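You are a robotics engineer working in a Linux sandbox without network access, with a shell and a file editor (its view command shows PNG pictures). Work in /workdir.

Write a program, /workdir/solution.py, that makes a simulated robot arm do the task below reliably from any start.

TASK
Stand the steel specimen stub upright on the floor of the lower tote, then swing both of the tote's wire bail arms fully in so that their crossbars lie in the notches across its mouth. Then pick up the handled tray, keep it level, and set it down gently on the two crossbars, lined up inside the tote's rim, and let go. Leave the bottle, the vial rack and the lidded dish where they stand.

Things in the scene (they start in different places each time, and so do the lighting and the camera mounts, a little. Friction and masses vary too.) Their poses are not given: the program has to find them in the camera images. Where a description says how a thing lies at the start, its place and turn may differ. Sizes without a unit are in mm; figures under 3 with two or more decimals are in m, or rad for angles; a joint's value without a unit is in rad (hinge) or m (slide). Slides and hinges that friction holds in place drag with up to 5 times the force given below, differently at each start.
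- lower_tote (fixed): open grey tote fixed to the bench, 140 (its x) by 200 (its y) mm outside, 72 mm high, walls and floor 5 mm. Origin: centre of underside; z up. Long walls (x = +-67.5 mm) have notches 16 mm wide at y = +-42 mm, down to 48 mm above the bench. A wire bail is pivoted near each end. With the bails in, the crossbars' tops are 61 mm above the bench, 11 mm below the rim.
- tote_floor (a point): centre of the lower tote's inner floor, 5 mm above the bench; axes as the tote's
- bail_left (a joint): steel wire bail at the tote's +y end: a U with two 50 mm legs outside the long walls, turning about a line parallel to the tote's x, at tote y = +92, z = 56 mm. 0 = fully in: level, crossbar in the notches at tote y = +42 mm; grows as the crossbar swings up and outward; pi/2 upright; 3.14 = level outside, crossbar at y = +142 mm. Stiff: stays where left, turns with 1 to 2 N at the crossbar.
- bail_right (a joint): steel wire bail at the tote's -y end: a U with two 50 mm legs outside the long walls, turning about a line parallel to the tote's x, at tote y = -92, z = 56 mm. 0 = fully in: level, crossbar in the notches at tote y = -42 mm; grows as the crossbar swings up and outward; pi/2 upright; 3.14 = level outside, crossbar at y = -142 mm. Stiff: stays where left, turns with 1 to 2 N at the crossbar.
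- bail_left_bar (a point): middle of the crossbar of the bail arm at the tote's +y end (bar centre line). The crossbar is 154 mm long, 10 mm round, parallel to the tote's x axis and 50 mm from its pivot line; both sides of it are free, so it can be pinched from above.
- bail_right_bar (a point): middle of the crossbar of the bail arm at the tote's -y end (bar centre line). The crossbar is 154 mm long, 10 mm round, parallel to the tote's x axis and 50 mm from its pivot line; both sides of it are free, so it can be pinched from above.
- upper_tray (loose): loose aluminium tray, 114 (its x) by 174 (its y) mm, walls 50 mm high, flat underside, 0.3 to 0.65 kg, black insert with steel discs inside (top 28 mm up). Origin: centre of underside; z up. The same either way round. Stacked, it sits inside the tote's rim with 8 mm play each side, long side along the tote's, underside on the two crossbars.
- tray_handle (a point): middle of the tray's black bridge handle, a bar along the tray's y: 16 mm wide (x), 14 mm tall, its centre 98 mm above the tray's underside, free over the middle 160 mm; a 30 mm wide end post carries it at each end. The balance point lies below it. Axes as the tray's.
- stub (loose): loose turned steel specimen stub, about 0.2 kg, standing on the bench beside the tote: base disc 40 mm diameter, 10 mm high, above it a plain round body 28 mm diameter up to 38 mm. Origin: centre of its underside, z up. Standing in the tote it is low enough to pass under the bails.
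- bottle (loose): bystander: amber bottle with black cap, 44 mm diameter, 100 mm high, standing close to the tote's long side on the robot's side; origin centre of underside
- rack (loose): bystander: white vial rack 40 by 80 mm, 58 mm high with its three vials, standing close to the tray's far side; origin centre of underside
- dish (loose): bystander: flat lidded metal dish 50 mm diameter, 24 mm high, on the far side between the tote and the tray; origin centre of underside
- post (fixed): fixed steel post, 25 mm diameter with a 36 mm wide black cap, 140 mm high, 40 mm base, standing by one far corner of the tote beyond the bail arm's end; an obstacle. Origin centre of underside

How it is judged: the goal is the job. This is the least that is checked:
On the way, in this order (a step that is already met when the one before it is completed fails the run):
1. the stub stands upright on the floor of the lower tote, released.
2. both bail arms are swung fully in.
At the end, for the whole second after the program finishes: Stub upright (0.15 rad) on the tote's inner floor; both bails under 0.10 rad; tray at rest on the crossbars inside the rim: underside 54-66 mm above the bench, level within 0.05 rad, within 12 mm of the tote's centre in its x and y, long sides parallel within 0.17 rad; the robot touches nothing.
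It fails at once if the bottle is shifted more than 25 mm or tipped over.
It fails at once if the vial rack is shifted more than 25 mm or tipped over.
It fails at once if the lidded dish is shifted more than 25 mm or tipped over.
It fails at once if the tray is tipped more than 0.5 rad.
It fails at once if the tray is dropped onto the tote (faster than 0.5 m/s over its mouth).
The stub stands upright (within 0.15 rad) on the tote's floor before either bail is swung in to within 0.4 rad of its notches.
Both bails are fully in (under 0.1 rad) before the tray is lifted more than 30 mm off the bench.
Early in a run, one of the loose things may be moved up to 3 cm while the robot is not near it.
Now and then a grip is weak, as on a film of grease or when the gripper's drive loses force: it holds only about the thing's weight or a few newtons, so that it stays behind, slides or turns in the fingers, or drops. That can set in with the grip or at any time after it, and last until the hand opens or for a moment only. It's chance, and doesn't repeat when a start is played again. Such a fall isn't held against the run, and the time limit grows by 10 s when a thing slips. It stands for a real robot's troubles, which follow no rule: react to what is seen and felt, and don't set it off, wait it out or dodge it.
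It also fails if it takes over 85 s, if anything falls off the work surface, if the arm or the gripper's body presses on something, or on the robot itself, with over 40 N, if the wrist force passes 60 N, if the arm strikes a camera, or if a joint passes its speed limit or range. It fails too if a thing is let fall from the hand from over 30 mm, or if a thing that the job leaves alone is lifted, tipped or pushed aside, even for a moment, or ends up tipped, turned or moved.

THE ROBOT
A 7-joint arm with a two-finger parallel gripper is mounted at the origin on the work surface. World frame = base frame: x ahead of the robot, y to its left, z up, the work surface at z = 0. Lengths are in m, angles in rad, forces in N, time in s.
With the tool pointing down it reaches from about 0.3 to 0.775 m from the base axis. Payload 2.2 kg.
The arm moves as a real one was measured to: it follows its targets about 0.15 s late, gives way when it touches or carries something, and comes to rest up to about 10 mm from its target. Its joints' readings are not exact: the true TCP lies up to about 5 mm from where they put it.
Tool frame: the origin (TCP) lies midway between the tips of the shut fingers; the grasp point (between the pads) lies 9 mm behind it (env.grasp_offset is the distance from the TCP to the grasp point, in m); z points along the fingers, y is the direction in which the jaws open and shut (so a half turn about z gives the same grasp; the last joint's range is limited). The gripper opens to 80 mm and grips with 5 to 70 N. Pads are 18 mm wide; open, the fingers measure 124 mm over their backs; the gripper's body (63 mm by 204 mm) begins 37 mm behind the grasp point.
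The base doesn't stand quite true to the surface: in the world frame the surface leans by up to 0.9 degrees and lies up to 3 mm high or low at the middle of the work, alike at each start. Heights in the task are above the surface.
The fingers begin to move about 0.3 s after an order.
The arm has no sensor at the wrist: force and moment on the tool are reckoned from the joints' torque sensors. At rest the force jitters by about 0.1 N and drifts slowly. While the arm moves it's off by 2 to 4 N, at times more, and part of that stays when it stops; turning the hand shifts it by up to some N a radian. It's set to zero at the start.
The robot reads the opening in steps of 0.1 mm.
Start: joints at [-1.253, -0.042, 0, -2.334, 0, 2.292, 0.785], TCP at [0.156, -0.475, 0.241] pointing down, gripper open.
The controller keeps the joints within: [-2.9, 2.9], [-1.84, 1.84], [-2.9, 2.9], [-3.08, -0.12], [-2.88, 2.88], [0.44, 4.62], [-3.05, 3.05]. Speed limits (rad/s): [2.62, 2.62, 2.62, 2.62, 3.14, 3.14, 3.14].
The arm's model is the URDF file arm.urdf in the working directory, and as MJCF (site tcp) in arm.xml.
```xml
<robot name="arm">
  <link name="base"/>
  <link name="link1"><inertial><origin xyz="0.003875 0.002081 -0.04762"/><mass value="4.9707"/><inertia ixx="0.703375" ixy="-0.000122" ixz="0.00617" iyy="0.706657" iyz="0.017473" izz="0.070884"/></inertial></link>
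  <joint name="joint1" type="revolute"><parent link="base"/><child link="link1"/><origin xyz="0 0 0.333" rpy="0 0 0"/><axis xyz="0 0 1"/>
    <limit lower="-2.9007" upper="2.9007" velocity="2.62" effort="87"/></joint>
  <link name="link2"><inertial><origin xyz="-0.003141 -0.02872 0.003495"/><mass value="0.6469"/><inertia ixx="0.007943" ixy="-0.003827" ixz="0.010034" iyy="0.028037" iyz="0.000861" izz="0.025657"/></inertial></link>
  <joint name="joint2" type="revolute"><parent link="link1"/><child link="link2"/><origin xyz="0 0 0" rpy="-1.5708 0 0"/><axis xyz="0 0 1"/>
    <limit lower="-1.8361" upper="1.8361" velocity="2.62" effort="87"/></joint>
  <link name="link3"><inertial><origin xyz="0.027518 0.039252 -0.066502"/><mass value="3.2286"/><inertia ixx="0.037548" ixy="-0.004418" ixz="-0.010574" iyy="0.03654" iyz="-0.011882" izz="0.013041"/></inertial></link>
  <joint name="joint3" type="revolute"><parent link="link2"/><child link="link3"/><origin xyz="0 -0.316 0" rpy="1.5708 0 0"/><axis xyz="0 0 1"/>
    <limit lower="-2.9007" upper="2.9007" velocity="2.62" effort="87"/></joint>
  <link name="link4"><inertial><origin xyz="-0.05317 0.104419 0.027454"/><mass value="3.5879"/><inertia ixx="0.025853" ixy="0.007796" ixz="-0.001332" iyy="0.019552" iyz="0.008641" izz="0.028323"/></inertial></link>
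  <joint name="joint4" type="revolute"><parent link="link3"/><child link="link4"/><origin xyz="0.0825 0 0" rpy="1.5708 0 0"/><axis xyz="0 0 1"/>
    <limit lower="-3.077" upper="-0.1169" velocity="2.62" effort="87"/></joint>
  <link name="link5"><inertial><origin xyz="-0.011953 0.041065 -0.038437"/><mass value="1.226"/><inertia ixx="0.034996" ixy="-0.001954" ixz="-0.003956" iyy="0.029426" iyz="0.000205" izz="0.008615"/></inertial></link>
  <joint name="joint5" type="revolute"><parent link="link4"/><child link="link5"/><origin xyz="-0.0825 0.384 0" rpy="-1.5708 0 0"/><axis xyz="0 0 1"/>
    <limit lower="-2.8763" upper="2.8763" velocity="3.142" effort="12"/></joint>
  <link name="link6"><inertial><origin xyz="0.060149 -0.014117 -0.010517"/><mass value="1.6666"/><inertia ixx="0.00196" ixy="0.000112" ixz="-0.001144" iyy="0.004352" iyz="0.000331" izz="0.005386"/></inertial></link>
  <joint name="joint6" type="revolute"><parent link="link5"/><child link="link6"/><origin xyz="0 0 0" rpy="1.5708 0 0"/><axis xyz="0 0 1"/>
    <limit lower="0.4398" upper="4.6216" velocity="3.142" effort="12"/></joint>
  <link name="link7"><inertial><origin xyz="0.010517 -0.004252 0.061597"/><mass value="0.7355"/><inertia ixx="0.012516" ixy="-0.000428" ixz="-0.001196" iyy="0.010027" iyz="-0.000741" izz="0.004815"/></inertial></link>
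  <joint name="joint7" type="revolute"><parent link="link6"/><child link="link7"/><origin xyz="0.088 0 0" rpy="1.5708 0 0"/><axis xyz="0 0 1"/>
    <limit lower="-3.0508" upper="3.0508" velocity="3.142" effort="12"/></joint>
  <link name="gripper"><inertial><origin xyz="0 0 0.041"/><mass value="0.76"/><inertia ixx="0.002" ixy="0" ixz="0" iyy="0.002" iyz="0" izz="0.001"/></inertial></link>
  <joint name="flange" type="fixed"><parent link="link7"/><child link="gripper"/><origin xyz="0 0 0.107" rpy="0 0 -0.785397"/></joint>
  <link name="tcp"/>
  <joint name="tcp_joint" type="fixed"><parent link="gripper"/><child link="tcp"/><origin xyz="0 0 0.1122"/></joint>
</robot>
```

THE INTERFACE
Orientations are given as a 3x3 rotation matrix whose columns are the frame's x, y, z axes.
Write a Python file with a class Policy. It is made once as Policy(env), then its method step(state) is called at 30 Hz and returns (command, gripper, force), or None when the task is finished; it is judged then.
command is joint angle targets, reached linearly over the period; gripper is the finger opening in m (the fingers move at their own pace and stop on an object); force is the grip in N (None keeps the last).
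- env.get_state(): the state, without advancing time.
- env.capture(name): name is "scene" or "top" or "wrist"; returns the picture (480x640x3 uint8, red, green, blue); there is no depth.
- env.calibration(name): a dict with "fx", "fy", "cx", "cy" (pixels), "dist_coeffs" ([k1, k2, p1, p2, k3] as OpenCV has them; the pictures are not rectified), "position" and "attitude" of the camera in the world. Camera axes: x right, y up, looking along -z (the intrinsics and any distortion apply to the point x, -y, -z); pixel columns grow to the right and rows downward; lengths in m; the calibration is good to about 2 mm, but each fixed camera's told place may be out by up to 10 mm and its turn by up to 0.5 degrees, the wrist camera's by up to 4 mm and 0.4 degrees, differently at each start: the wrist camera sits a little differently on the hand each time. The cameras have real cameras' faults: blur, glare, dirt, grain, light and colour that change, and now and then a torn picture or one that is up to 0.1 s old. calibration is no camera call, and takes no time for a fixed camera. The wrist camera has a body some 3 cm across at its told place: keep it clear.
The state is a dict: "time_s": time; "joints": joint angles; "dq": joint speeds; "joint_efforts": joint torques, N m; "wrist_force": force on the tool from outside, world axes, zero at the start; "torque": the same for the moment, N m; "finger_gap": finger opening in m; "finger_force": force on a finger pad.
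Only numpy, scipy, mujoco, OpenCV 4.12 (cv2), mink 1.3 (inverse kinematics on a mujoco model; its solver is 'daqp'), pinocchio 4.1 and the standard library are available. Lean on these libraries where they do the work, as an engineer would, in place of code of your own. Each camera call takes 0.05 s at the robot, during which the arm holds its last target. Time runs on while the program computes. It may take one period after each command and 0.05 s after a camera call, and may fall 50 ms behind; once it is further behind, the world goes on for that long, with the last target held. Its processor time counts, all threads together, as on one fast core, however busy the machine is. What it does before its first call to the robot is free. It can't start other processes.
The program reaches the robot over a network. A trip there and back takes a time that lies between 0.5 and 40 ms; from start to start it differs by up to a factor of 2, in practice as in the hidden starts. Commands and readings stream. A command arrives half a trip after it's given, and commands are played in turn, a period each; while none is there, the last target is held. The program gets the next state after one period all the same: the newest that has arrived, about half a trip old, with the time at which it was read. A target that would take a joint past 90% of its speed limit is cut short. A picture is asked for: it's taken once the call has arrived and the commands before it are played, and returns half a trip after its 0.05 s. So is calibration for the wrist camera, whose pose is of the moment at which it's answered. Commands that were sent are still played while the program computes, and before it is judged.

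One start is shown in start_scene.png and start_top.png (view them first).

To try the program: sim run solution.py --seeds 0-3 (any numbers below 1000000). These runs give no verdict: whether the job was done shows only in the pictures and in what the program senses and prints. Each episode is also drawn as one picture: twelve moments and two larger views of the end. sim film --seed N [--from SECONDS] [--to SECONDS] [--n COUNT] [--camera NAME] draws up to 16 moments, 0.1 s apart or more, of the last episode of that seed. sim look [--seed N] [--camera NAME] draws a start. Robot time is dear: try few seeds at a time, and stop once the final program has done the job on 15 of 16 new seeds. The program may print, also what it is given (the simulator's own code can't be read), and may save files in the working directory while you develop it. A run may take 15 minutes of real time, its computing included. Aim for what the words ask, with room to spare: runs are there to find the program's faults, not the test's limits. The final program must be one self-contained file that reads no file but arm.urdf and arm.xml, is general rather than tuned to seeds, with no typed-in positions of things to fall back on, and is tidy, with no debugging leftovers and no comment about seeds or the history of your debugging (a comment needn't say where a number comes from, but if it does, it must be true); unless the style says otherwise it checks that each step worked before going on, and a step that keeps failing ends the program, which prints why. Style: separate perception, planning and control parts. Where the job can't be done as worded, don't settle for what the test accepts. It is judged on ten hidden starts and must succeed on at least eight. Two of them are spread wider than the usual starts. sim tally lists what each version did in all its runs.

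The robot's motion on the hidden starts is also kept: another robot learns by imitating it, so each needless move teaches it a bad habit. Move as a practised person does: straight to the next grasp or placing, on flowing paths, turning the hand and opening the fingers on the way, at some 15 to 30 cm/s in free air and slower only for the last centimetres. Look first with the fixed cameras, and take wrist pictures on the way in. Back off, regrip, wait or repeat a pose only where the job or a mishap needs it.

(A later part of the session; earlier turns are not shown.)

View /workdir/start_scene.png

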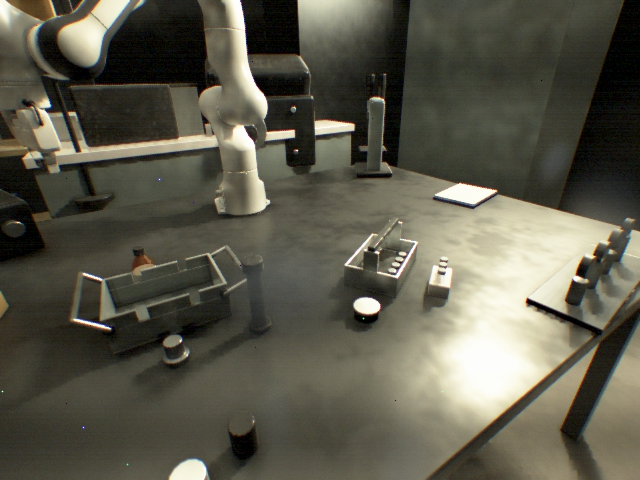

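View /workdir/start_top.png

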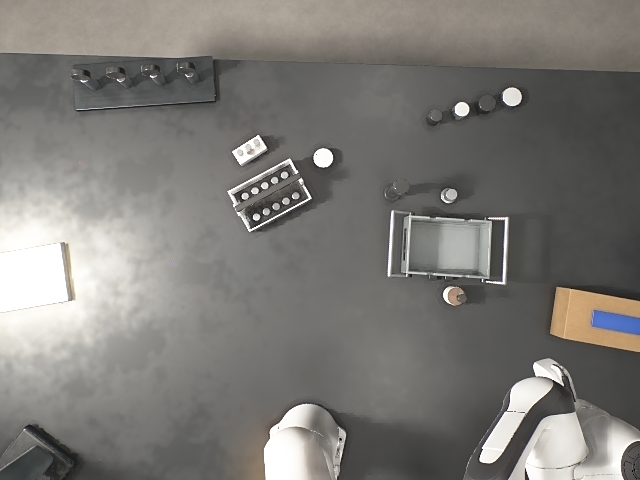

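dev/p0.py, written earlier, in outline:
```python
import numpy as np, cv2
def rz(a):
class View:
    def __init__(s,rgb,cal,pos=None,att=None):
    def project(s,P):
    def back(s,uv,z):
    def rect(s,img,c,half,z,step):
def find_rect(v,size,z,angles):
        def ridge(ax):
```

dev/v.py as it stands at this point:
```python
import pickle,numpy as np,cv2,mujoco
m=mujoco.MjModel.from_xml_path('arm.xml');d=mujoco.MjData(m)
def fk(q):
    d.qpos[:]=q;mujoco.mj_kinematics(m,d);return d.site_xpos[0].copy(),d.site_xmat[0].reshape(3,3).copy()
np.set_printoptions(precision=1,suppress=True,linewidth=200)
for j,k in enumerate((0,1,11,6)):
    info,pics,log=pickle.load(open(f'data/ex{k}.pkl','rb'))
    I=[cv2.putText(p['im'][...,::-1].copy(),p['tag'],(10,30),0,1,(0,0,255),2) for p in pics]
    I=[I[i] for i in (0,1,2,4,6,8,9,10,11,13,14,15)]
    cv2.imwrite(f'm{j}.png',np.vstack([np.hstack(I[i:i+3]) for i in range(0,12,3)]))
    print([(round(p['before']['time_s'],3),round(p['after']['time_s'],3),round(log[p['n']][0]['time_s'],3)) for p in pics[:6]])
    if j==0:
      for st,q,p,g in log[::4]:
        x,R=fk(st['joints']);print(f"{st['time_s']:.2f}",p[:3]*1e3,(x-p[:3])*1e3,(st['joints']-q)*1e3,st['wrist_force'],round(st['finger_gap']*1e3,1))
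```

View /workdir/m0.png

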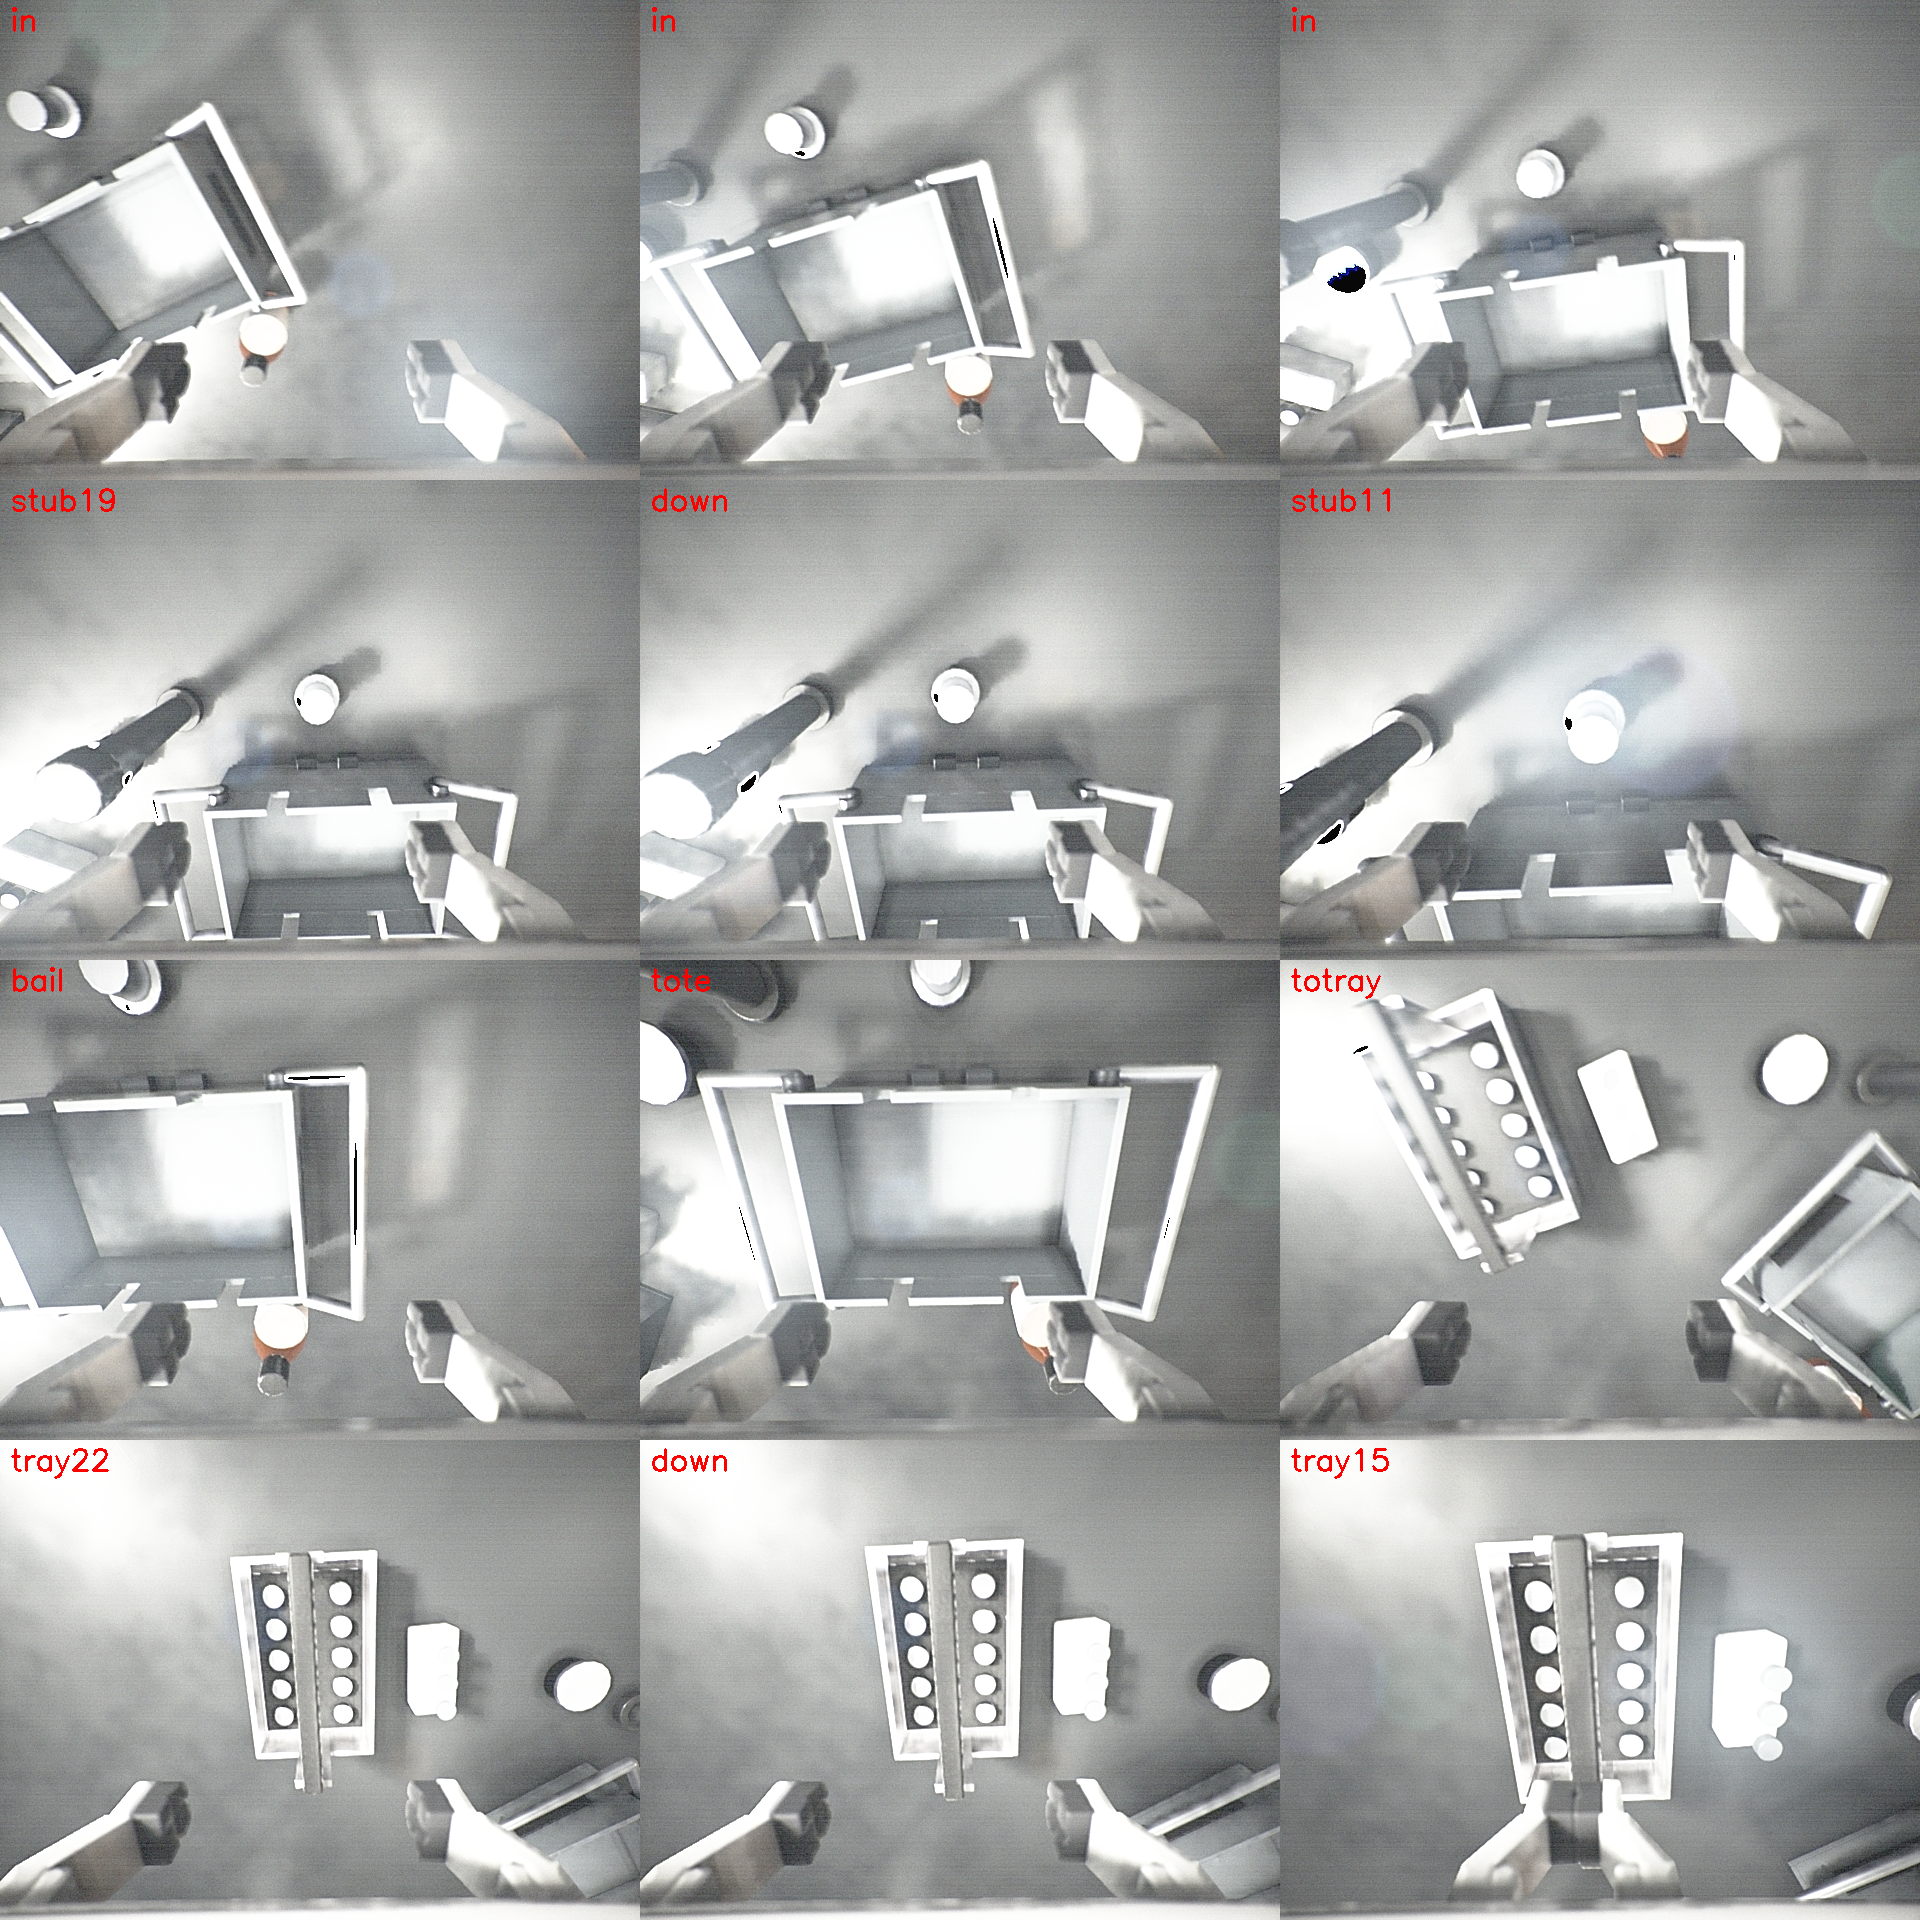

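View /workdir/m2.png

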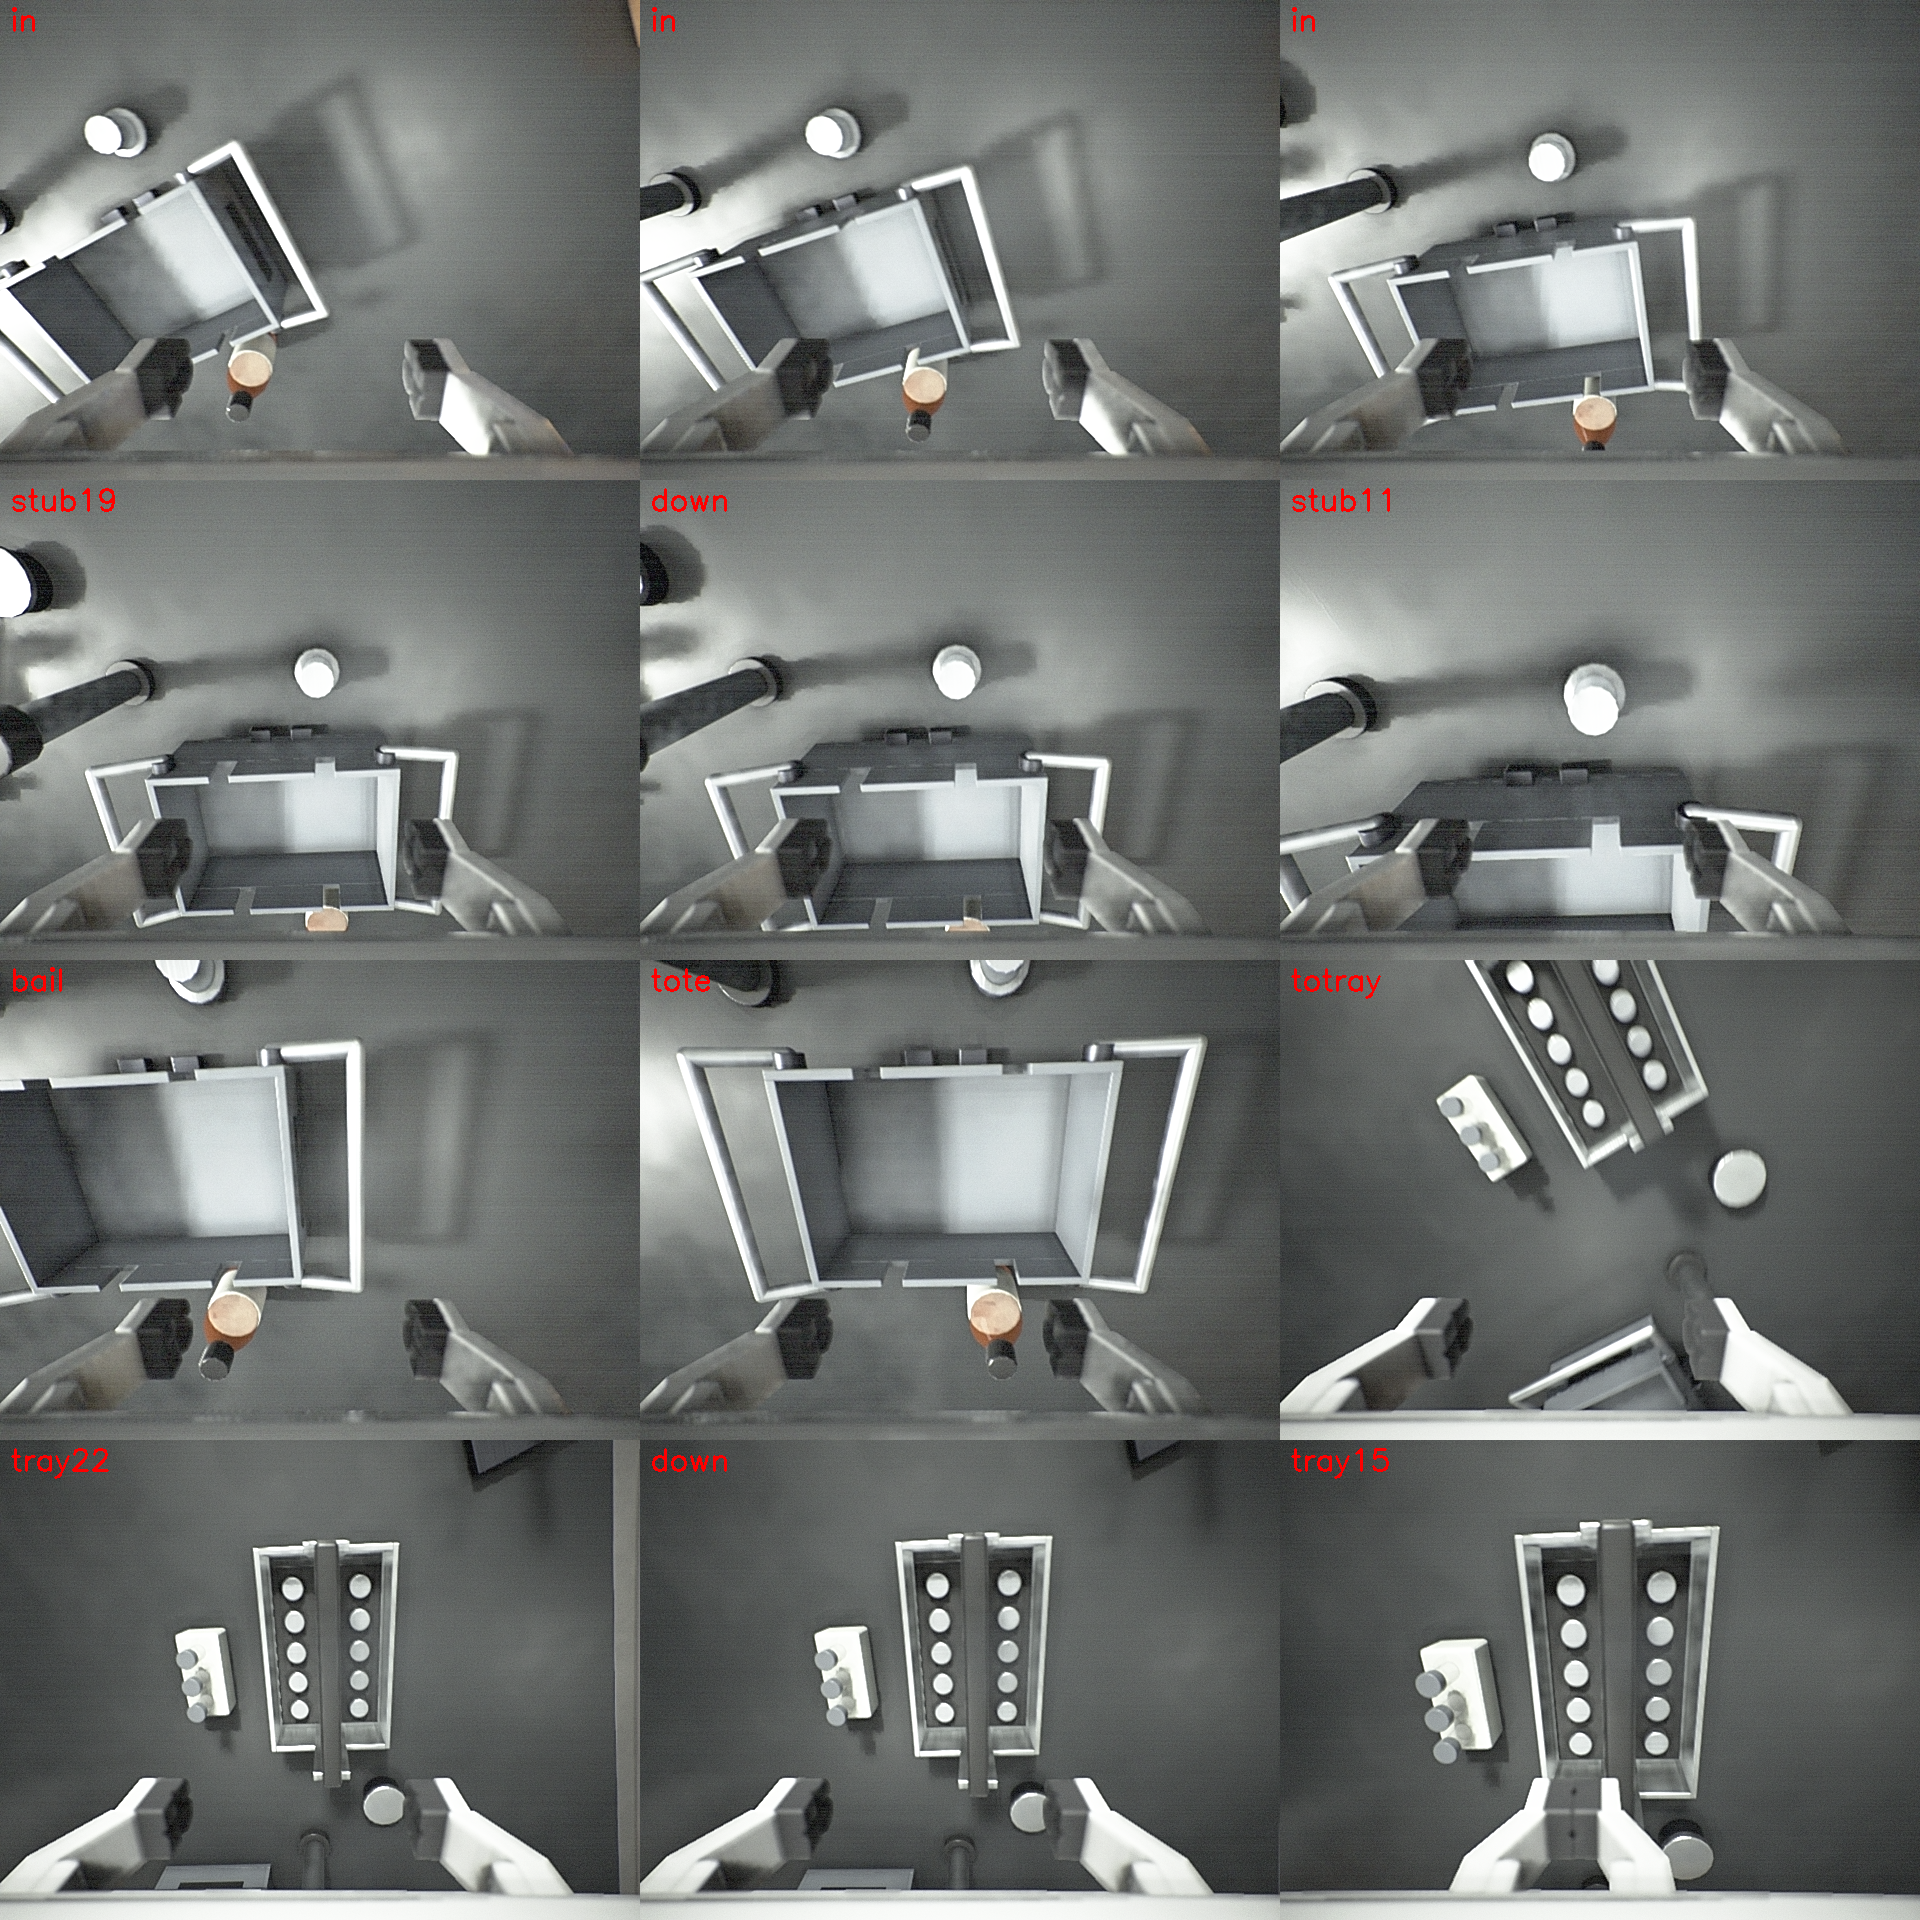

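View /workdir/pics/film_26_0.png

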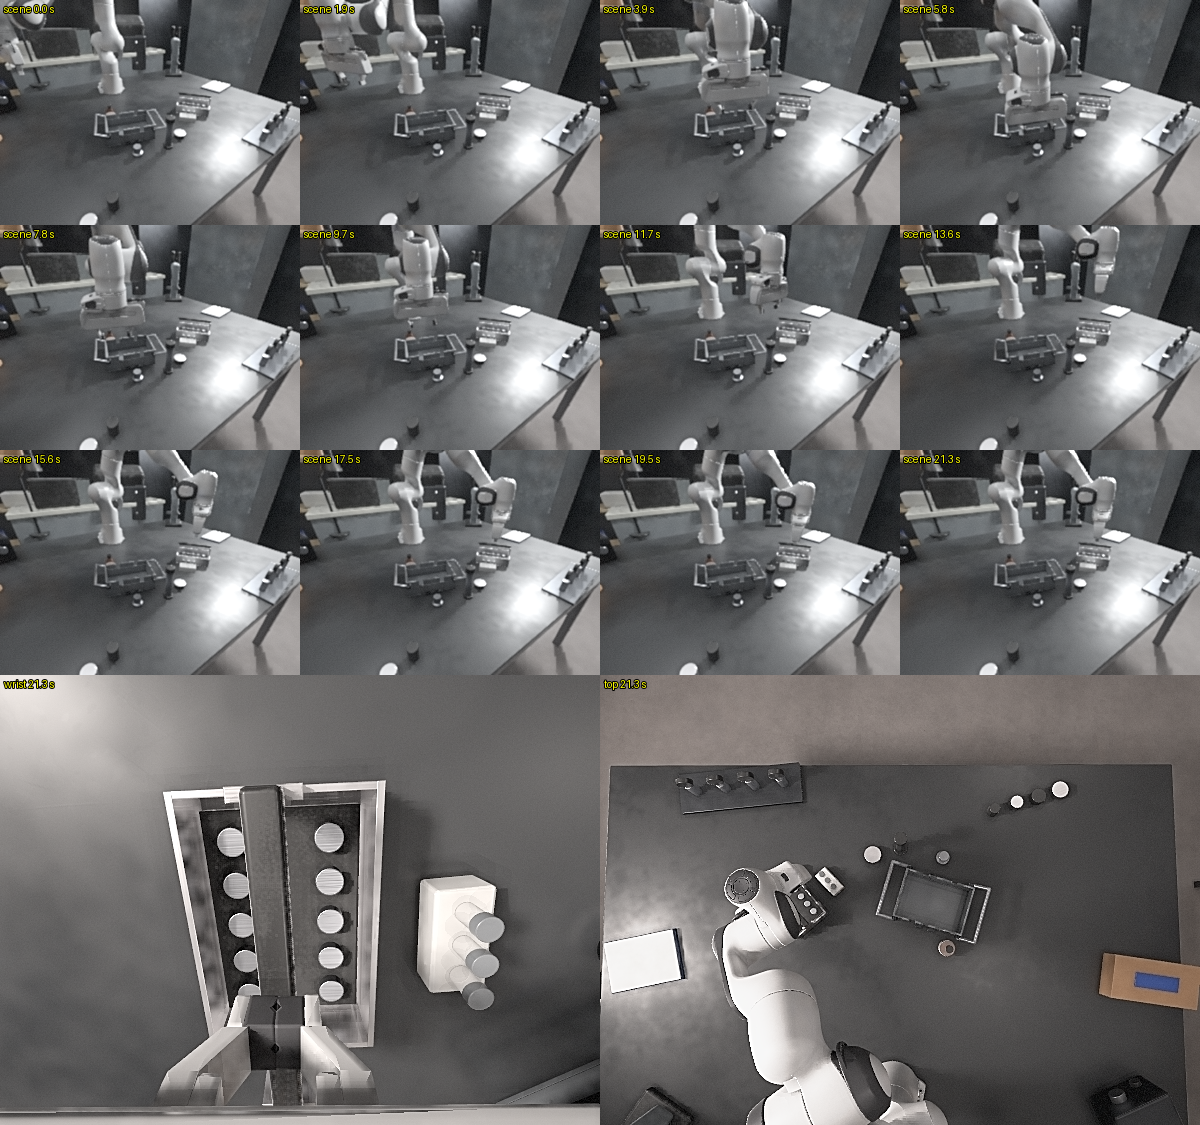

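```bash
cd /workdir; cat > dev/idf.py <<'E'
import pickle,numpy as np,mujoco
from scipy.signal import savgol_filter
from scipy.optimize import least_squares
m=mujoco.MjModel.from_xml_path('arm.xml');d=mujoco.MjData(m)
np.set_printoptions(precision=3,suppress=True,linewidth=200)
R=[]
for k in (0,1,11,6):
    info,pics,log=pickle.load(open(f'data/ex{k}.pkl','rb'))
    t=np.array([l[0]['time_s'] for l in log]);q=np.array([l[0]['joints'] for l in log]);dq=np.array([l[0]['dq'] for l in log]);c=np.array([l[1] for l in log]);ef=np.array([l[0]['joint_efforts'] for l in log])
    T=[];C=[]
    for i in range(1,len(t)):
        if i==1 or t[i]-t[i-1]>.045: T.append(t[i]);C.append(c[i-1])
        T.append(t[i]+1/30);C.append(c[i])
    T=np.array(T);C=np.array(C);J=[];tau=[];g=[]
    acc=np.gradient(dq,t,axis=0)
    for i in range(len(t)):
        d.qpos[:]=q[i];d.qvel[:]=dq[i];d.qacc[:]=acc[i];mujoco.mj_inverse(m,d)
        a=np.zeros((6,7));mujoco.mj_jacBody(m,d,a[:3],a[3:],m.body('gripper').id);J.append(a);x=d.qfrc_inverse.copy()
        d.qvel[:]=0;d.qacc[:]=0;mujoco.mj_inverse(m,d);tau.append(x-d.qfrc_inverse)
    R.append((t,q,dq,T,C,np.array(J),np.array(tau)))
def res(x,sets):
    out=[]
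    for t,q,dq,T,C,J,tau in sets:
        e=np.stack([np.interp(t-x[0],T,C[:,j]) for j in range(7)],1)-q
        Kq=np.array([40,30,50,25,35,25,10.]);Kx=np.repeat(x[1:3],3);Dq=x[3:10];Dx=np.repeat(x[10:12],3)
        tq=Kq*e-Dq*dq+np.einsum('nij,i,nik,nk->nj',J,Kx,J,e)-np.einsum('nij,i,nik,nk->nj',J,Dx,J,dq)-tau*x[26]-x[12:19]*np.sign(dq)-x[19:26]
        out.append(tq[(abs(dq)>.015)&(t<17)[:,None]&(t>1)[:,None]])
    return np.concatenate(out)
for sets in [R]+[[r] for r in R]:
    x0=np.r_[.02,750,15,4,6,5,5,3,2,1,37,2,np.ones(7)*.5,np.zeros(7),1]
    s=least_squares(res,x0,args=(sets,),x_scale=np.abs(x0)+.1,loss='soft_l1',f_scale=.2);x=s.x
    print('delay,Kx',x[:3],'Dq',x[3:10],x[10:12],'\n fr',x[12:19],'b',x[19:26],x[26],np.std(s.fun))
E
python dev/idf.py
```

```text
delay,Kx [  0.07  425.715   8.306] Dq [  5.221   5.525   5.985   5.486 126.657   2.5     1.176] [19.244  1.235] 
 fr [  0.875   1.128   0.4     0.569 -23.843   0.787   0.261] b [-0.076 -0.638 -0.157  0.455  0.102  0.139 -0.026] 0.6029110746787458 0.2047930091777514
delay,Kx [  0.071 432.418   6.136] Dq [  5.121   5.537   5.917   5.491 -17.029   2.579   1.033] [19.705  1.081] 
 fr [ 0.939  1.164  0.443  0.637 44.504  0.72   0.247] b [-0.123 -0.661 -0.191  0.482 -3.392  0.148 -0.002] 0.6061969897967142 0.2138827633184457
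delay,Kx [  0.069 414.587   9.194] Dq [  5.469   5.563   5.323   5.534 141.637   2.176   1.17 ] [17.608  1.347] 
 fr [  0.941   1.118   0.447   0.573 -10.827   0.841   0.265] b [-0.023 -0.639 -0.098  0.448  0.335  0.144 -0.025] 0.6026551524187416 0.20744525483968643
delay,Kx [  0.069 403.781   7.686] Dq [4.915 5.368 6.893 5.475 4.581 2.504 1.074] [18.075  1.263] 
 fr [ 0.927  1.083  0.332  0.53  -1.947  0.802  0.271] b [-0.136 -0.57  -0.189  0.392  0.059  0.084 -0.004] 0.5937073526890012 0.1671057116649395
delay,Kx [  0.071 414.847   8.202] Dq [   5.173    5.472    6.203    5.475 -191.503    2.478    1.002] [19.12   1.006] 
 fr [ 0.833  1.116  0.383  0.548 15.546  0.797  0.309] b [-0.05  -0.633 -0.175  0.452 18.67   0.141 -0.045] 0.5794913356371628 0.1982846146377311
```

```bash
cd /workdir; cat >> dev/idf.py <<'E'
print('free Kq')
def res2(x,sets):
    out=[]
    for t,q,dq,T,C,J,tau in sets:
        e=np.stack([np.interp(t-x[0],T,C[:,j]) for j in range(7)],1)-q
        Kq=x[26:33];Kx=np.repeat(x[1:3],3);Dq=x[3:10];Dx=np.repeat(x[10:12],3)
        K=np.diag(Kq)+np.einsum('nij,i,nik->njk',J,Kx,J)
        tq=np.einsum('njk,nk->nj',K,e)-Dq*dq-np.einsum('nij,i,nik,nk->nj',J,Dx,J,dq)-tau-x[12:19]*np.sign(dq)-x[19:26]
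        out.append((tq/np.einsum('njj->nj',K)*100)[(abs(dq)>.015)&(t<17)[:,None]&(t>1)[:,None]])
    return np.r_[np.concatenate(out),1e-3*(x-x0)/(abs(x0)+.1)]
x0=np.r_[.02,750,15,4,6,5,5,3,2,1,37,2,np.ones(7)*.5,np.zeros(7),40,30,50,25,35,25,10]
for jac in (0,):
    s=least_squares(res2,x0,args=(R,),x_scale=np.abs(x0)+.1,loss='soft_l1',f_scale=.1);x=s.x
    print('delay,Kx',x[:3],'Dq',x[3:10],x[10:12],'\n fr',x[12:19],'b',x[19:26],'Kq',x[26:],np.std(s.fun))
for k in (0,1,11,6):
    info,pics,log=pickle.load(open(f'data/ex{k}.pkl','rb'))
    zz=[]
    for l in log[-150:]:
        d.qpos[:]=l[0]['joints'];mujoco.mj_kinematics(m,d);zz.append((*d.site_xpos[0],l[2][2],l[0]['wrist_force'][2]))
    zz=np.array(zz);print(k,zz[zz[:,2].argmin()]*[1e3,1e3,1e3,1e3,1],zz[-25]*[1e3,1e3,1e3,1e3,1])
E
python dev/idf.py | sed -n '/free/,$p'
```

```text
free Kq
delay,Kx [  0.072 814.039  15.471] Dq [ 4.127  6.458 11.31   5.931  3.     2.569  0.875] [43.923  1.927] 
 fr [0.868 1.647 0.477 0.7   0.5   0.897 0.32 ] b [-0.167 -1.078 -0.096  0.899  0.     0.3   -0.   ] Kq [25.849 28.804 47.546 22.737 35.    27.131  6.14 ] 0.13309978495473876
0 [528.461 285.58  106.57   89.8    16.69 ] [528.749 285.734 106.595  89.8    15.438]
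1 [625.758 -87.179 106.246  89.14   17.793] [625.76  -87.181 106.253  89.1    17.797]
11 [650.705 168.961 107.552  87.     17.491] [650.705 168.961 107.552  87.     17.491]
6 [574.994 356.44  107.489  89.14   17.724] [574.999 356.437 107.491  89.1    17.752]
```

```bash
cd /workdir; cat > dev/armsim.py <<'E'
import numpy as np,mujoco,mink,pickle
np.set_printoptions(precision=1,suppress=True,linewidth=200)
KQ=np.array([26,29,47,23,35,27,6.1]);KX=np.repeat([815,15.5],3);DQ=np.array([4.1,6.5,9,5.9,3,2.6,.9]);DX=np.repeat([44,1.9],3)
FR=np.array([.87,1.65,.48,.7,.6,.9,.32]);B=np.array([-.15,-1.08,-.1,.9,0,.3,0])
def jac(m,d):
    a=np.zeros((6,7));mujoco.mj_jacBody(m,d,a[:3],a[3:],m.body('gripper').id);return a
class Sim:
    def __init__(s,q,fs=1,delay=.072):
        s.m=mujoco.MjModel.from_xml_path('arm.xml');s.m.opt.gravity[:]=0;s.m.opt.timestep=1/600;s.m.dof_frictionloss[:]=FR*fs;s.m.dof_solimp[:,:2]=.9995;s.m.dof_solref[:,0]=.004
        s.d=mujoco.MjData(s.m);s.d.qpos[:]=q;mujoco.mj_forward(s.m,s.d);s.T=[-1];s.C=[np.array(q)];s.delay=delay;s.F=np.zeros(3)
    def step(s,c,n=20):
        s.T+=[s.d.time+1e-9,s.d.time+1/30];s.C+=[s.C[-1],c];T=np.array(s.T[-12:]);C=np.array(s.C[-12:])
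        for _ in range(n):
            J=jac(s.m,s.d);e=np.array([np.interp(s.d.time-s.delay,T,C[:,j]) for j in range(7)])-s.d.qpos
            s.d.qfrc_applied[:]=KQ*e+J.T@(KX*(J@e))-DQ*s.d.qvel-J.T@(DX*(J@s.d.qvel))-B+J[:3].T@s.F
            mujoco.mj_step(s.m,s.d)
def rz(a):
    c,s=np.cos(a),np.sin(a); return np.array([[c,-s,0],[s,c,0],[0,0,1.]])
info,pics,log=pickle.load(open('data/ex0.pkl','rb'))
if __name__=='__main__':
    m=mujoco.MjModel.from_xml_path('arm.xml');d=mujoco.MjData(m)
    def fk(q):
        d.qpos[:]=q;mujoco.mj_forward(m,d);return d.site_xpos[0].copy()
    S=Sim(log[0][0]['joints']);E=[]
    for i in range(1,480):
        E.append(fk(S.d.qpos)-fk(log[i][0]['joints']));S.step(log[i][1],round((log[i+1][0]['time_s']-log[i][0]['time_s'])*600))
    print('model rms',np.std(E,0)*1e3,np.abs(E).max(0)*1e3)
    def trial(ki,fc,w,lag,fs,delay,kp=0,v=0):
        S=Sim(log[0][0]['joints'],fs,delay);Q=[l[1] for l in log[:480]];Q[0]=Q[1];I=np.zeros(7);z=np.zeros(7);E=[];rest=[];vp=np.zeros(7);TT=[];last=Q[0]
        for i in range(1,480):
            t=S.d.time;TT.append(t);q=Q[i];vel=(q-Q[i-1])*30;acc=(vel-vp)*30;vp=vel
            ref=np.array([np.interp(t-lag,TT,np.array(Q[1:i+1])[:,j]) for j in range(7)])
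            e=ref-S.d.qpos;E.append(fk(ref)-fk(S.d.qpos))
            if abs(np.array(Q[max(0,i-5):i+1])-q).max()<1e-3 and i>20: rest.append(E[-1])
            ed=e-np.clip(e,-3e-4,3e-4);I+=ki*np.clip(ed,-.01,.01)/30
            z=np.clip(z+(q+I-last)/w,-1,1);last=q+I
            fk(q);J=jac(m,d);K=np.diag(KQ)+J.T@(KX[:,None]*J);M=np.zeros(7);mujoco.mj_mulM(m,d,M,acc)
            tau=M+DQ*vel+J.T@(DX*(J@vel))+fc*FR*z+B
            S.step(q+I+kp*e+np.linalg.solve(K,tau))
        E=np.linalg.norm(E,axis=1)*1e3;r=np.linalg.norm(rest,axis=1)*1e3
        return np.array([E.mean(),E.max(),r.mean(),r.max()])
    for ki,fc,w,lag,kp in[(0,.9,.001,.12,0),(2,.9,.001,.12,0),(2,.9,.001,.105,0),(2,.9,.001,.12,.5),(3,.9,.001,.115,.8),(3,.8,.001,.115,.5),(3,.9,.002,.115,.5)]:
        print(ki,fc,w,lag,kp,[trial(ki,fc,w,lag,fs,dl) for fs,dl in((1,.072),(.8,.06),(1.2,.085))])
E
python dev/armsim.py
```

```text
model rms [0.4 0.5 0.4] [3.  3.3 1.3]
0 0.9 0.001 0.12 0 [array([1.5, 5.6, 0.3, 0.6]), array([ 3. , 10.5,  0.6,  0.8]), array([1.2, 3.2, 1. , 1.3])]
2 0.9 0.001 0.12 0 [array([1.5, 4.4, 1.3, 3.5]), array([2.7, 7.4, 1.9, 5.7]), array([1.1, 4.2, 0.6, 1.5])]
2 0.9 0.001 0.105 0 [array([0.8, 3.9, 0.4, 1.2]), array([1.5, 5.2, 1.1, 3. ]), array([2.1, 5.9, 1.5, 2.9])]
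2 0.9 0.001 0.12 0.5 [array([1.5, 4.4, 1.3, 3.5]), array([2.7, 7.4, 1.9, 5.7]), array([1.1, 4.2, 0.6, 1.5])]
3 0.9 0.001 0.115 0.8 [array([1.2, 4.3, 0.9, 2.8]), array([2. , 6.6, 1.3, 5.3]), array([1.3, 5. , 0.5, 1.9])]
3 0.8 0.001 0.115 0.5 [array([1.2, 3.7, 0.9, 2.8]), array([1.9, 5.9, 1.3, 5.3]), array([1.5, 5.4, 0.6, 2.1])]
3 0.9 0.002 0.115 0.5 [array([1.3, 4.7, 0.9, 2.9]), array([2.1, 6.9, 1.4, 5.5]), array([1.3, 5.3, 0.5, 1.9])]
```

```bash
cd /workdir; cat > dev/fing.py <<'E'
import cv2,numpy as np,pickle
D=[pickle.load(open(f'data/start{s}.pkl','rb')) for s in range(24)]
def G(im):
    g=cv2.GaussianBlur(cv2.cvtColor(im,cv2.COLOR_RGB2GRAY).astype('f4'),(0,0),1.2)
    m=np.hypot(cv2.Sobel(g,-1,1,0),cv2.Sobel(g,-1,0,1))/8
    return m/(cv2.dilate(m,np.ones((7,7)))+1.5)
E=[G(d['wrist'][0]) for d in D]
out=[]
for x0,x1 in((110,210),(385,485)):
    T=E[10][325:430,x0:x1]
    for it in range(3):
        sh=[]
        for e in E:
            r=cv2.matchTemplate(e[305:450,x0-20:x1+20],T[:,:],cv2.TM_CCOEFF_NORMED);sh.append(np.array(cv2.minMaxLoc(r)[3])-20.)
        sh=np.array(sh);sh-=sh.mean(0)
        W=lambda a,s:cv2.warpAffine(a,np.array([[1,0,-s[0]],[0,1,-s[1]]]),(640,480))[325:430,x0:x1]
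        T=np.mean([W(e,s) for e,s in zip(E,sh)],0)
    A=np.mean([W(d['wrist'][0],s) for d,s in zip(D,sh)],0)
    print(sh.std(0),np.round(sh.T))
    a=cv2.resize((T/T.max()*255).astype('u1'),None,fx=8,fy=8,interpolation=cv2.INTER_CUBIC);a=cv2.cvtColor(a,8)
    b=cv2.resize(A[...,::-1].astype('u1'),None,fx=8,fy=8,interpolation=cv2.INTER_CUBIC)
    for im in(a,b):
      for x in range(0,100,10):
        for y in range(5,105,10): cv2.circle(im,(x*8+4,y*8+4),2,(0,0,255),-1)
        cv2.putText(im,str(x0+x),(x*8,15),0,.5,(0,255,255));cv2.putText(im,str(330+x),(0,x*8+48),0,.5,(0,255,255))
    out.append(np.vstack([a,b]))
cv2.imwrite('m0.png',np.hstack(out))
E
python dev/fing.py
```

View /workdir/m0.png

```text
[4.83907705 4.85179663] [[  5.  -7.   4.   0.   5.   6.   2.  -3.  -4.   5.  -3.   7.  -3.   5.
    4. -13.  -3.  -5.   0.  -4.  -1.   0.   5.  -2.]
 [  5.   3.   3.  -1. -10. -14.   3.  -1.   0.  -1.   1.   2.  -2.   1.
    4.  -1.   6.  -6.   8.  -1.   0.  -5.   0.   5.]]
[4.76095229 5.39659744] [[  5.  -8.   0.   2.  -3.   1.   7.  -3.  -4.   6. -10.   0.   2.   7.
    3.  -9.  -1.   1.   4.  -7.   2.   1.   0.   4.]
 [  4.   2.   5.  -1. -13. -15.   2.  -2.   2.  -0.  -1.   3.  -2.   1.
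    3.  -1.   7.  -3.  10.   1.  -1.  -5.  -1.   6.]]
```

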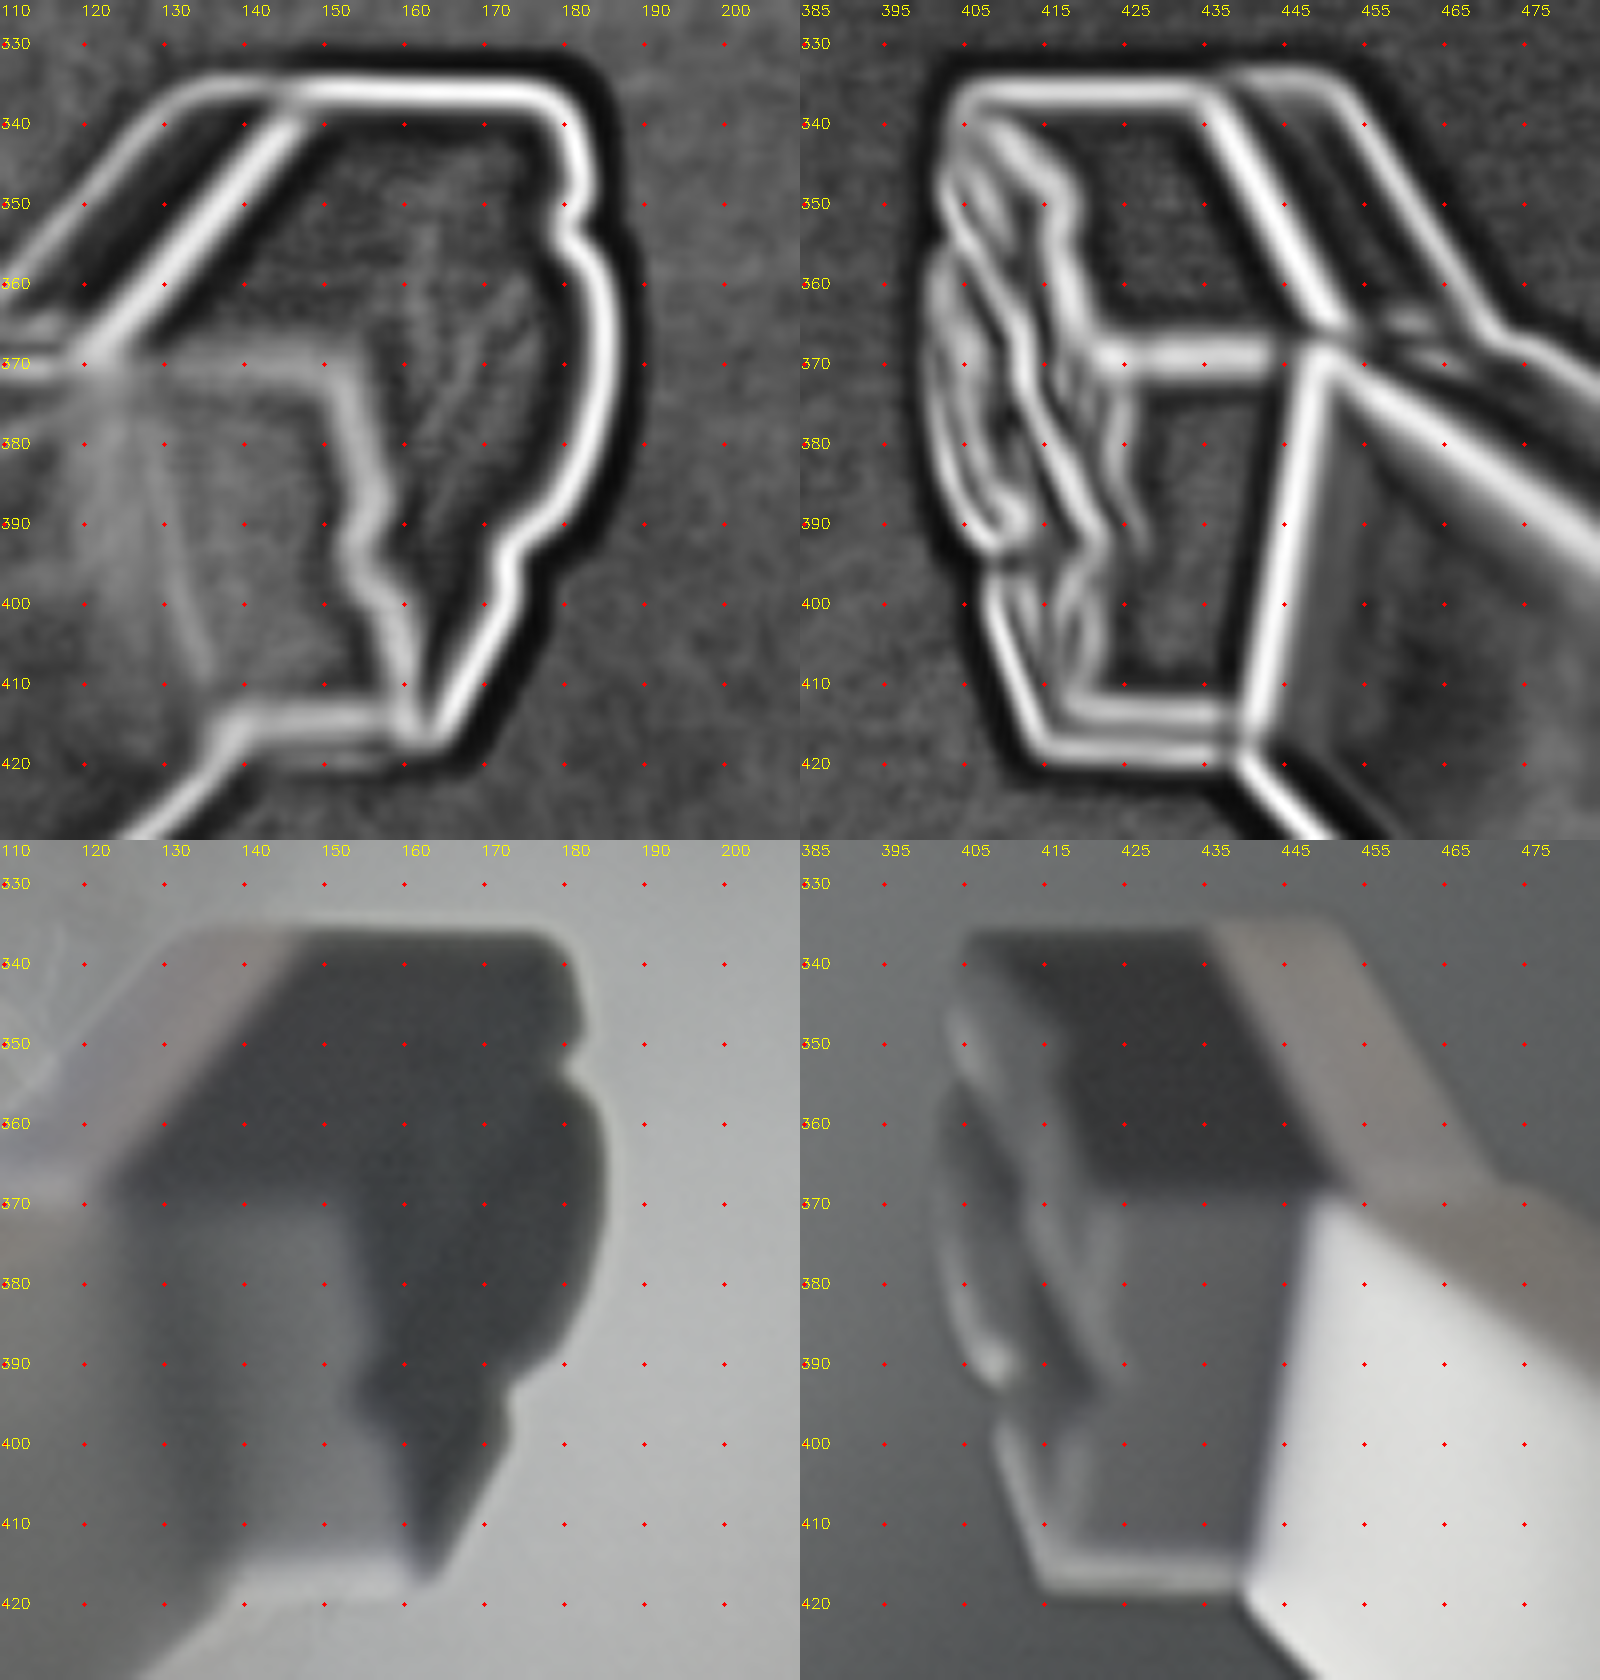

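```bash
cd /workdir; cat > dev/tri.py <<'E'
import sys;sys.path.insert(0,'dev')
from p0 import *
import pickle
from scipy.optimize import least_squares
d=pickle.load(open('data/start0.pkl','rb'))
v=View(d['wrist'][0],d['wrist_cal'],[0.07344738,0.00958114,-0.0918029],[[5.10920867e-04,9.39740682e-01,3.41887686e-01],[9.99999847e-01,-5.53287440e-04,2.64002691e-05],[2.13971569e-04,3.41887620e-01,-9.39740820e-01]])
for n,L,R in[('A',(148.5,336),(435,336)),('B',(120.5,369),(452,368)),('C',(132,335.3),(451,334.5)),('D',(106,364),(470,364)),('E',(137,418),(440,418.5)),('F',(163,418),(414,418)),('G',(179,336),(405,336)),('H',(185,367),(401,367)),('I',(173,399),(408.3,399)),('J',(178.5,389),(405,389)),('K',(182,348),(402.5,348))]:
    s=least_squares(lambda p:np.r_[v.project(p*[1,-1,1])-L,v.project(p)-R],[0,.04,0]);print(n,np.round(s.x*1e3-[0,40.25,0],1),np.round(s.fun,1))
E
python dev/tri.py
```

```text
A [ 6.9  9.5 -2. ] [ 0.  0.  0. -0.]
B [  9.3   7.9 -19.7] [-0.  -0.4 -0.   0.4]
C [ 7.7 14.7 -2.6] [-0.  -0.4 -0.   0.4]
D [  6.9  15.6 -15. ] [ 0.   0.1  0.  -0.1]
E [ -9.2   7.  -19.4] [ 0.   0.4  0.  -0.4]
F [ -8.9  -1.2 -19.6] [ 0.   0.1  0.  -0.1]
G [ 6.5 -0.7 -1.5] [ 0.  0.  0. -0.]
H [-6.2 -1.  -1.6] [ 0.  0.  0. -0.]
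I [ -9.3  -1.  -12.3] [ 0.   0.1  0.  -0.1]
J [-9.5 -0.9 -8. ] [ 0.  0.  0. -0.]
K [ 2.1 -1.3 -2. ] [ 0.  0.  0. -0.]
```

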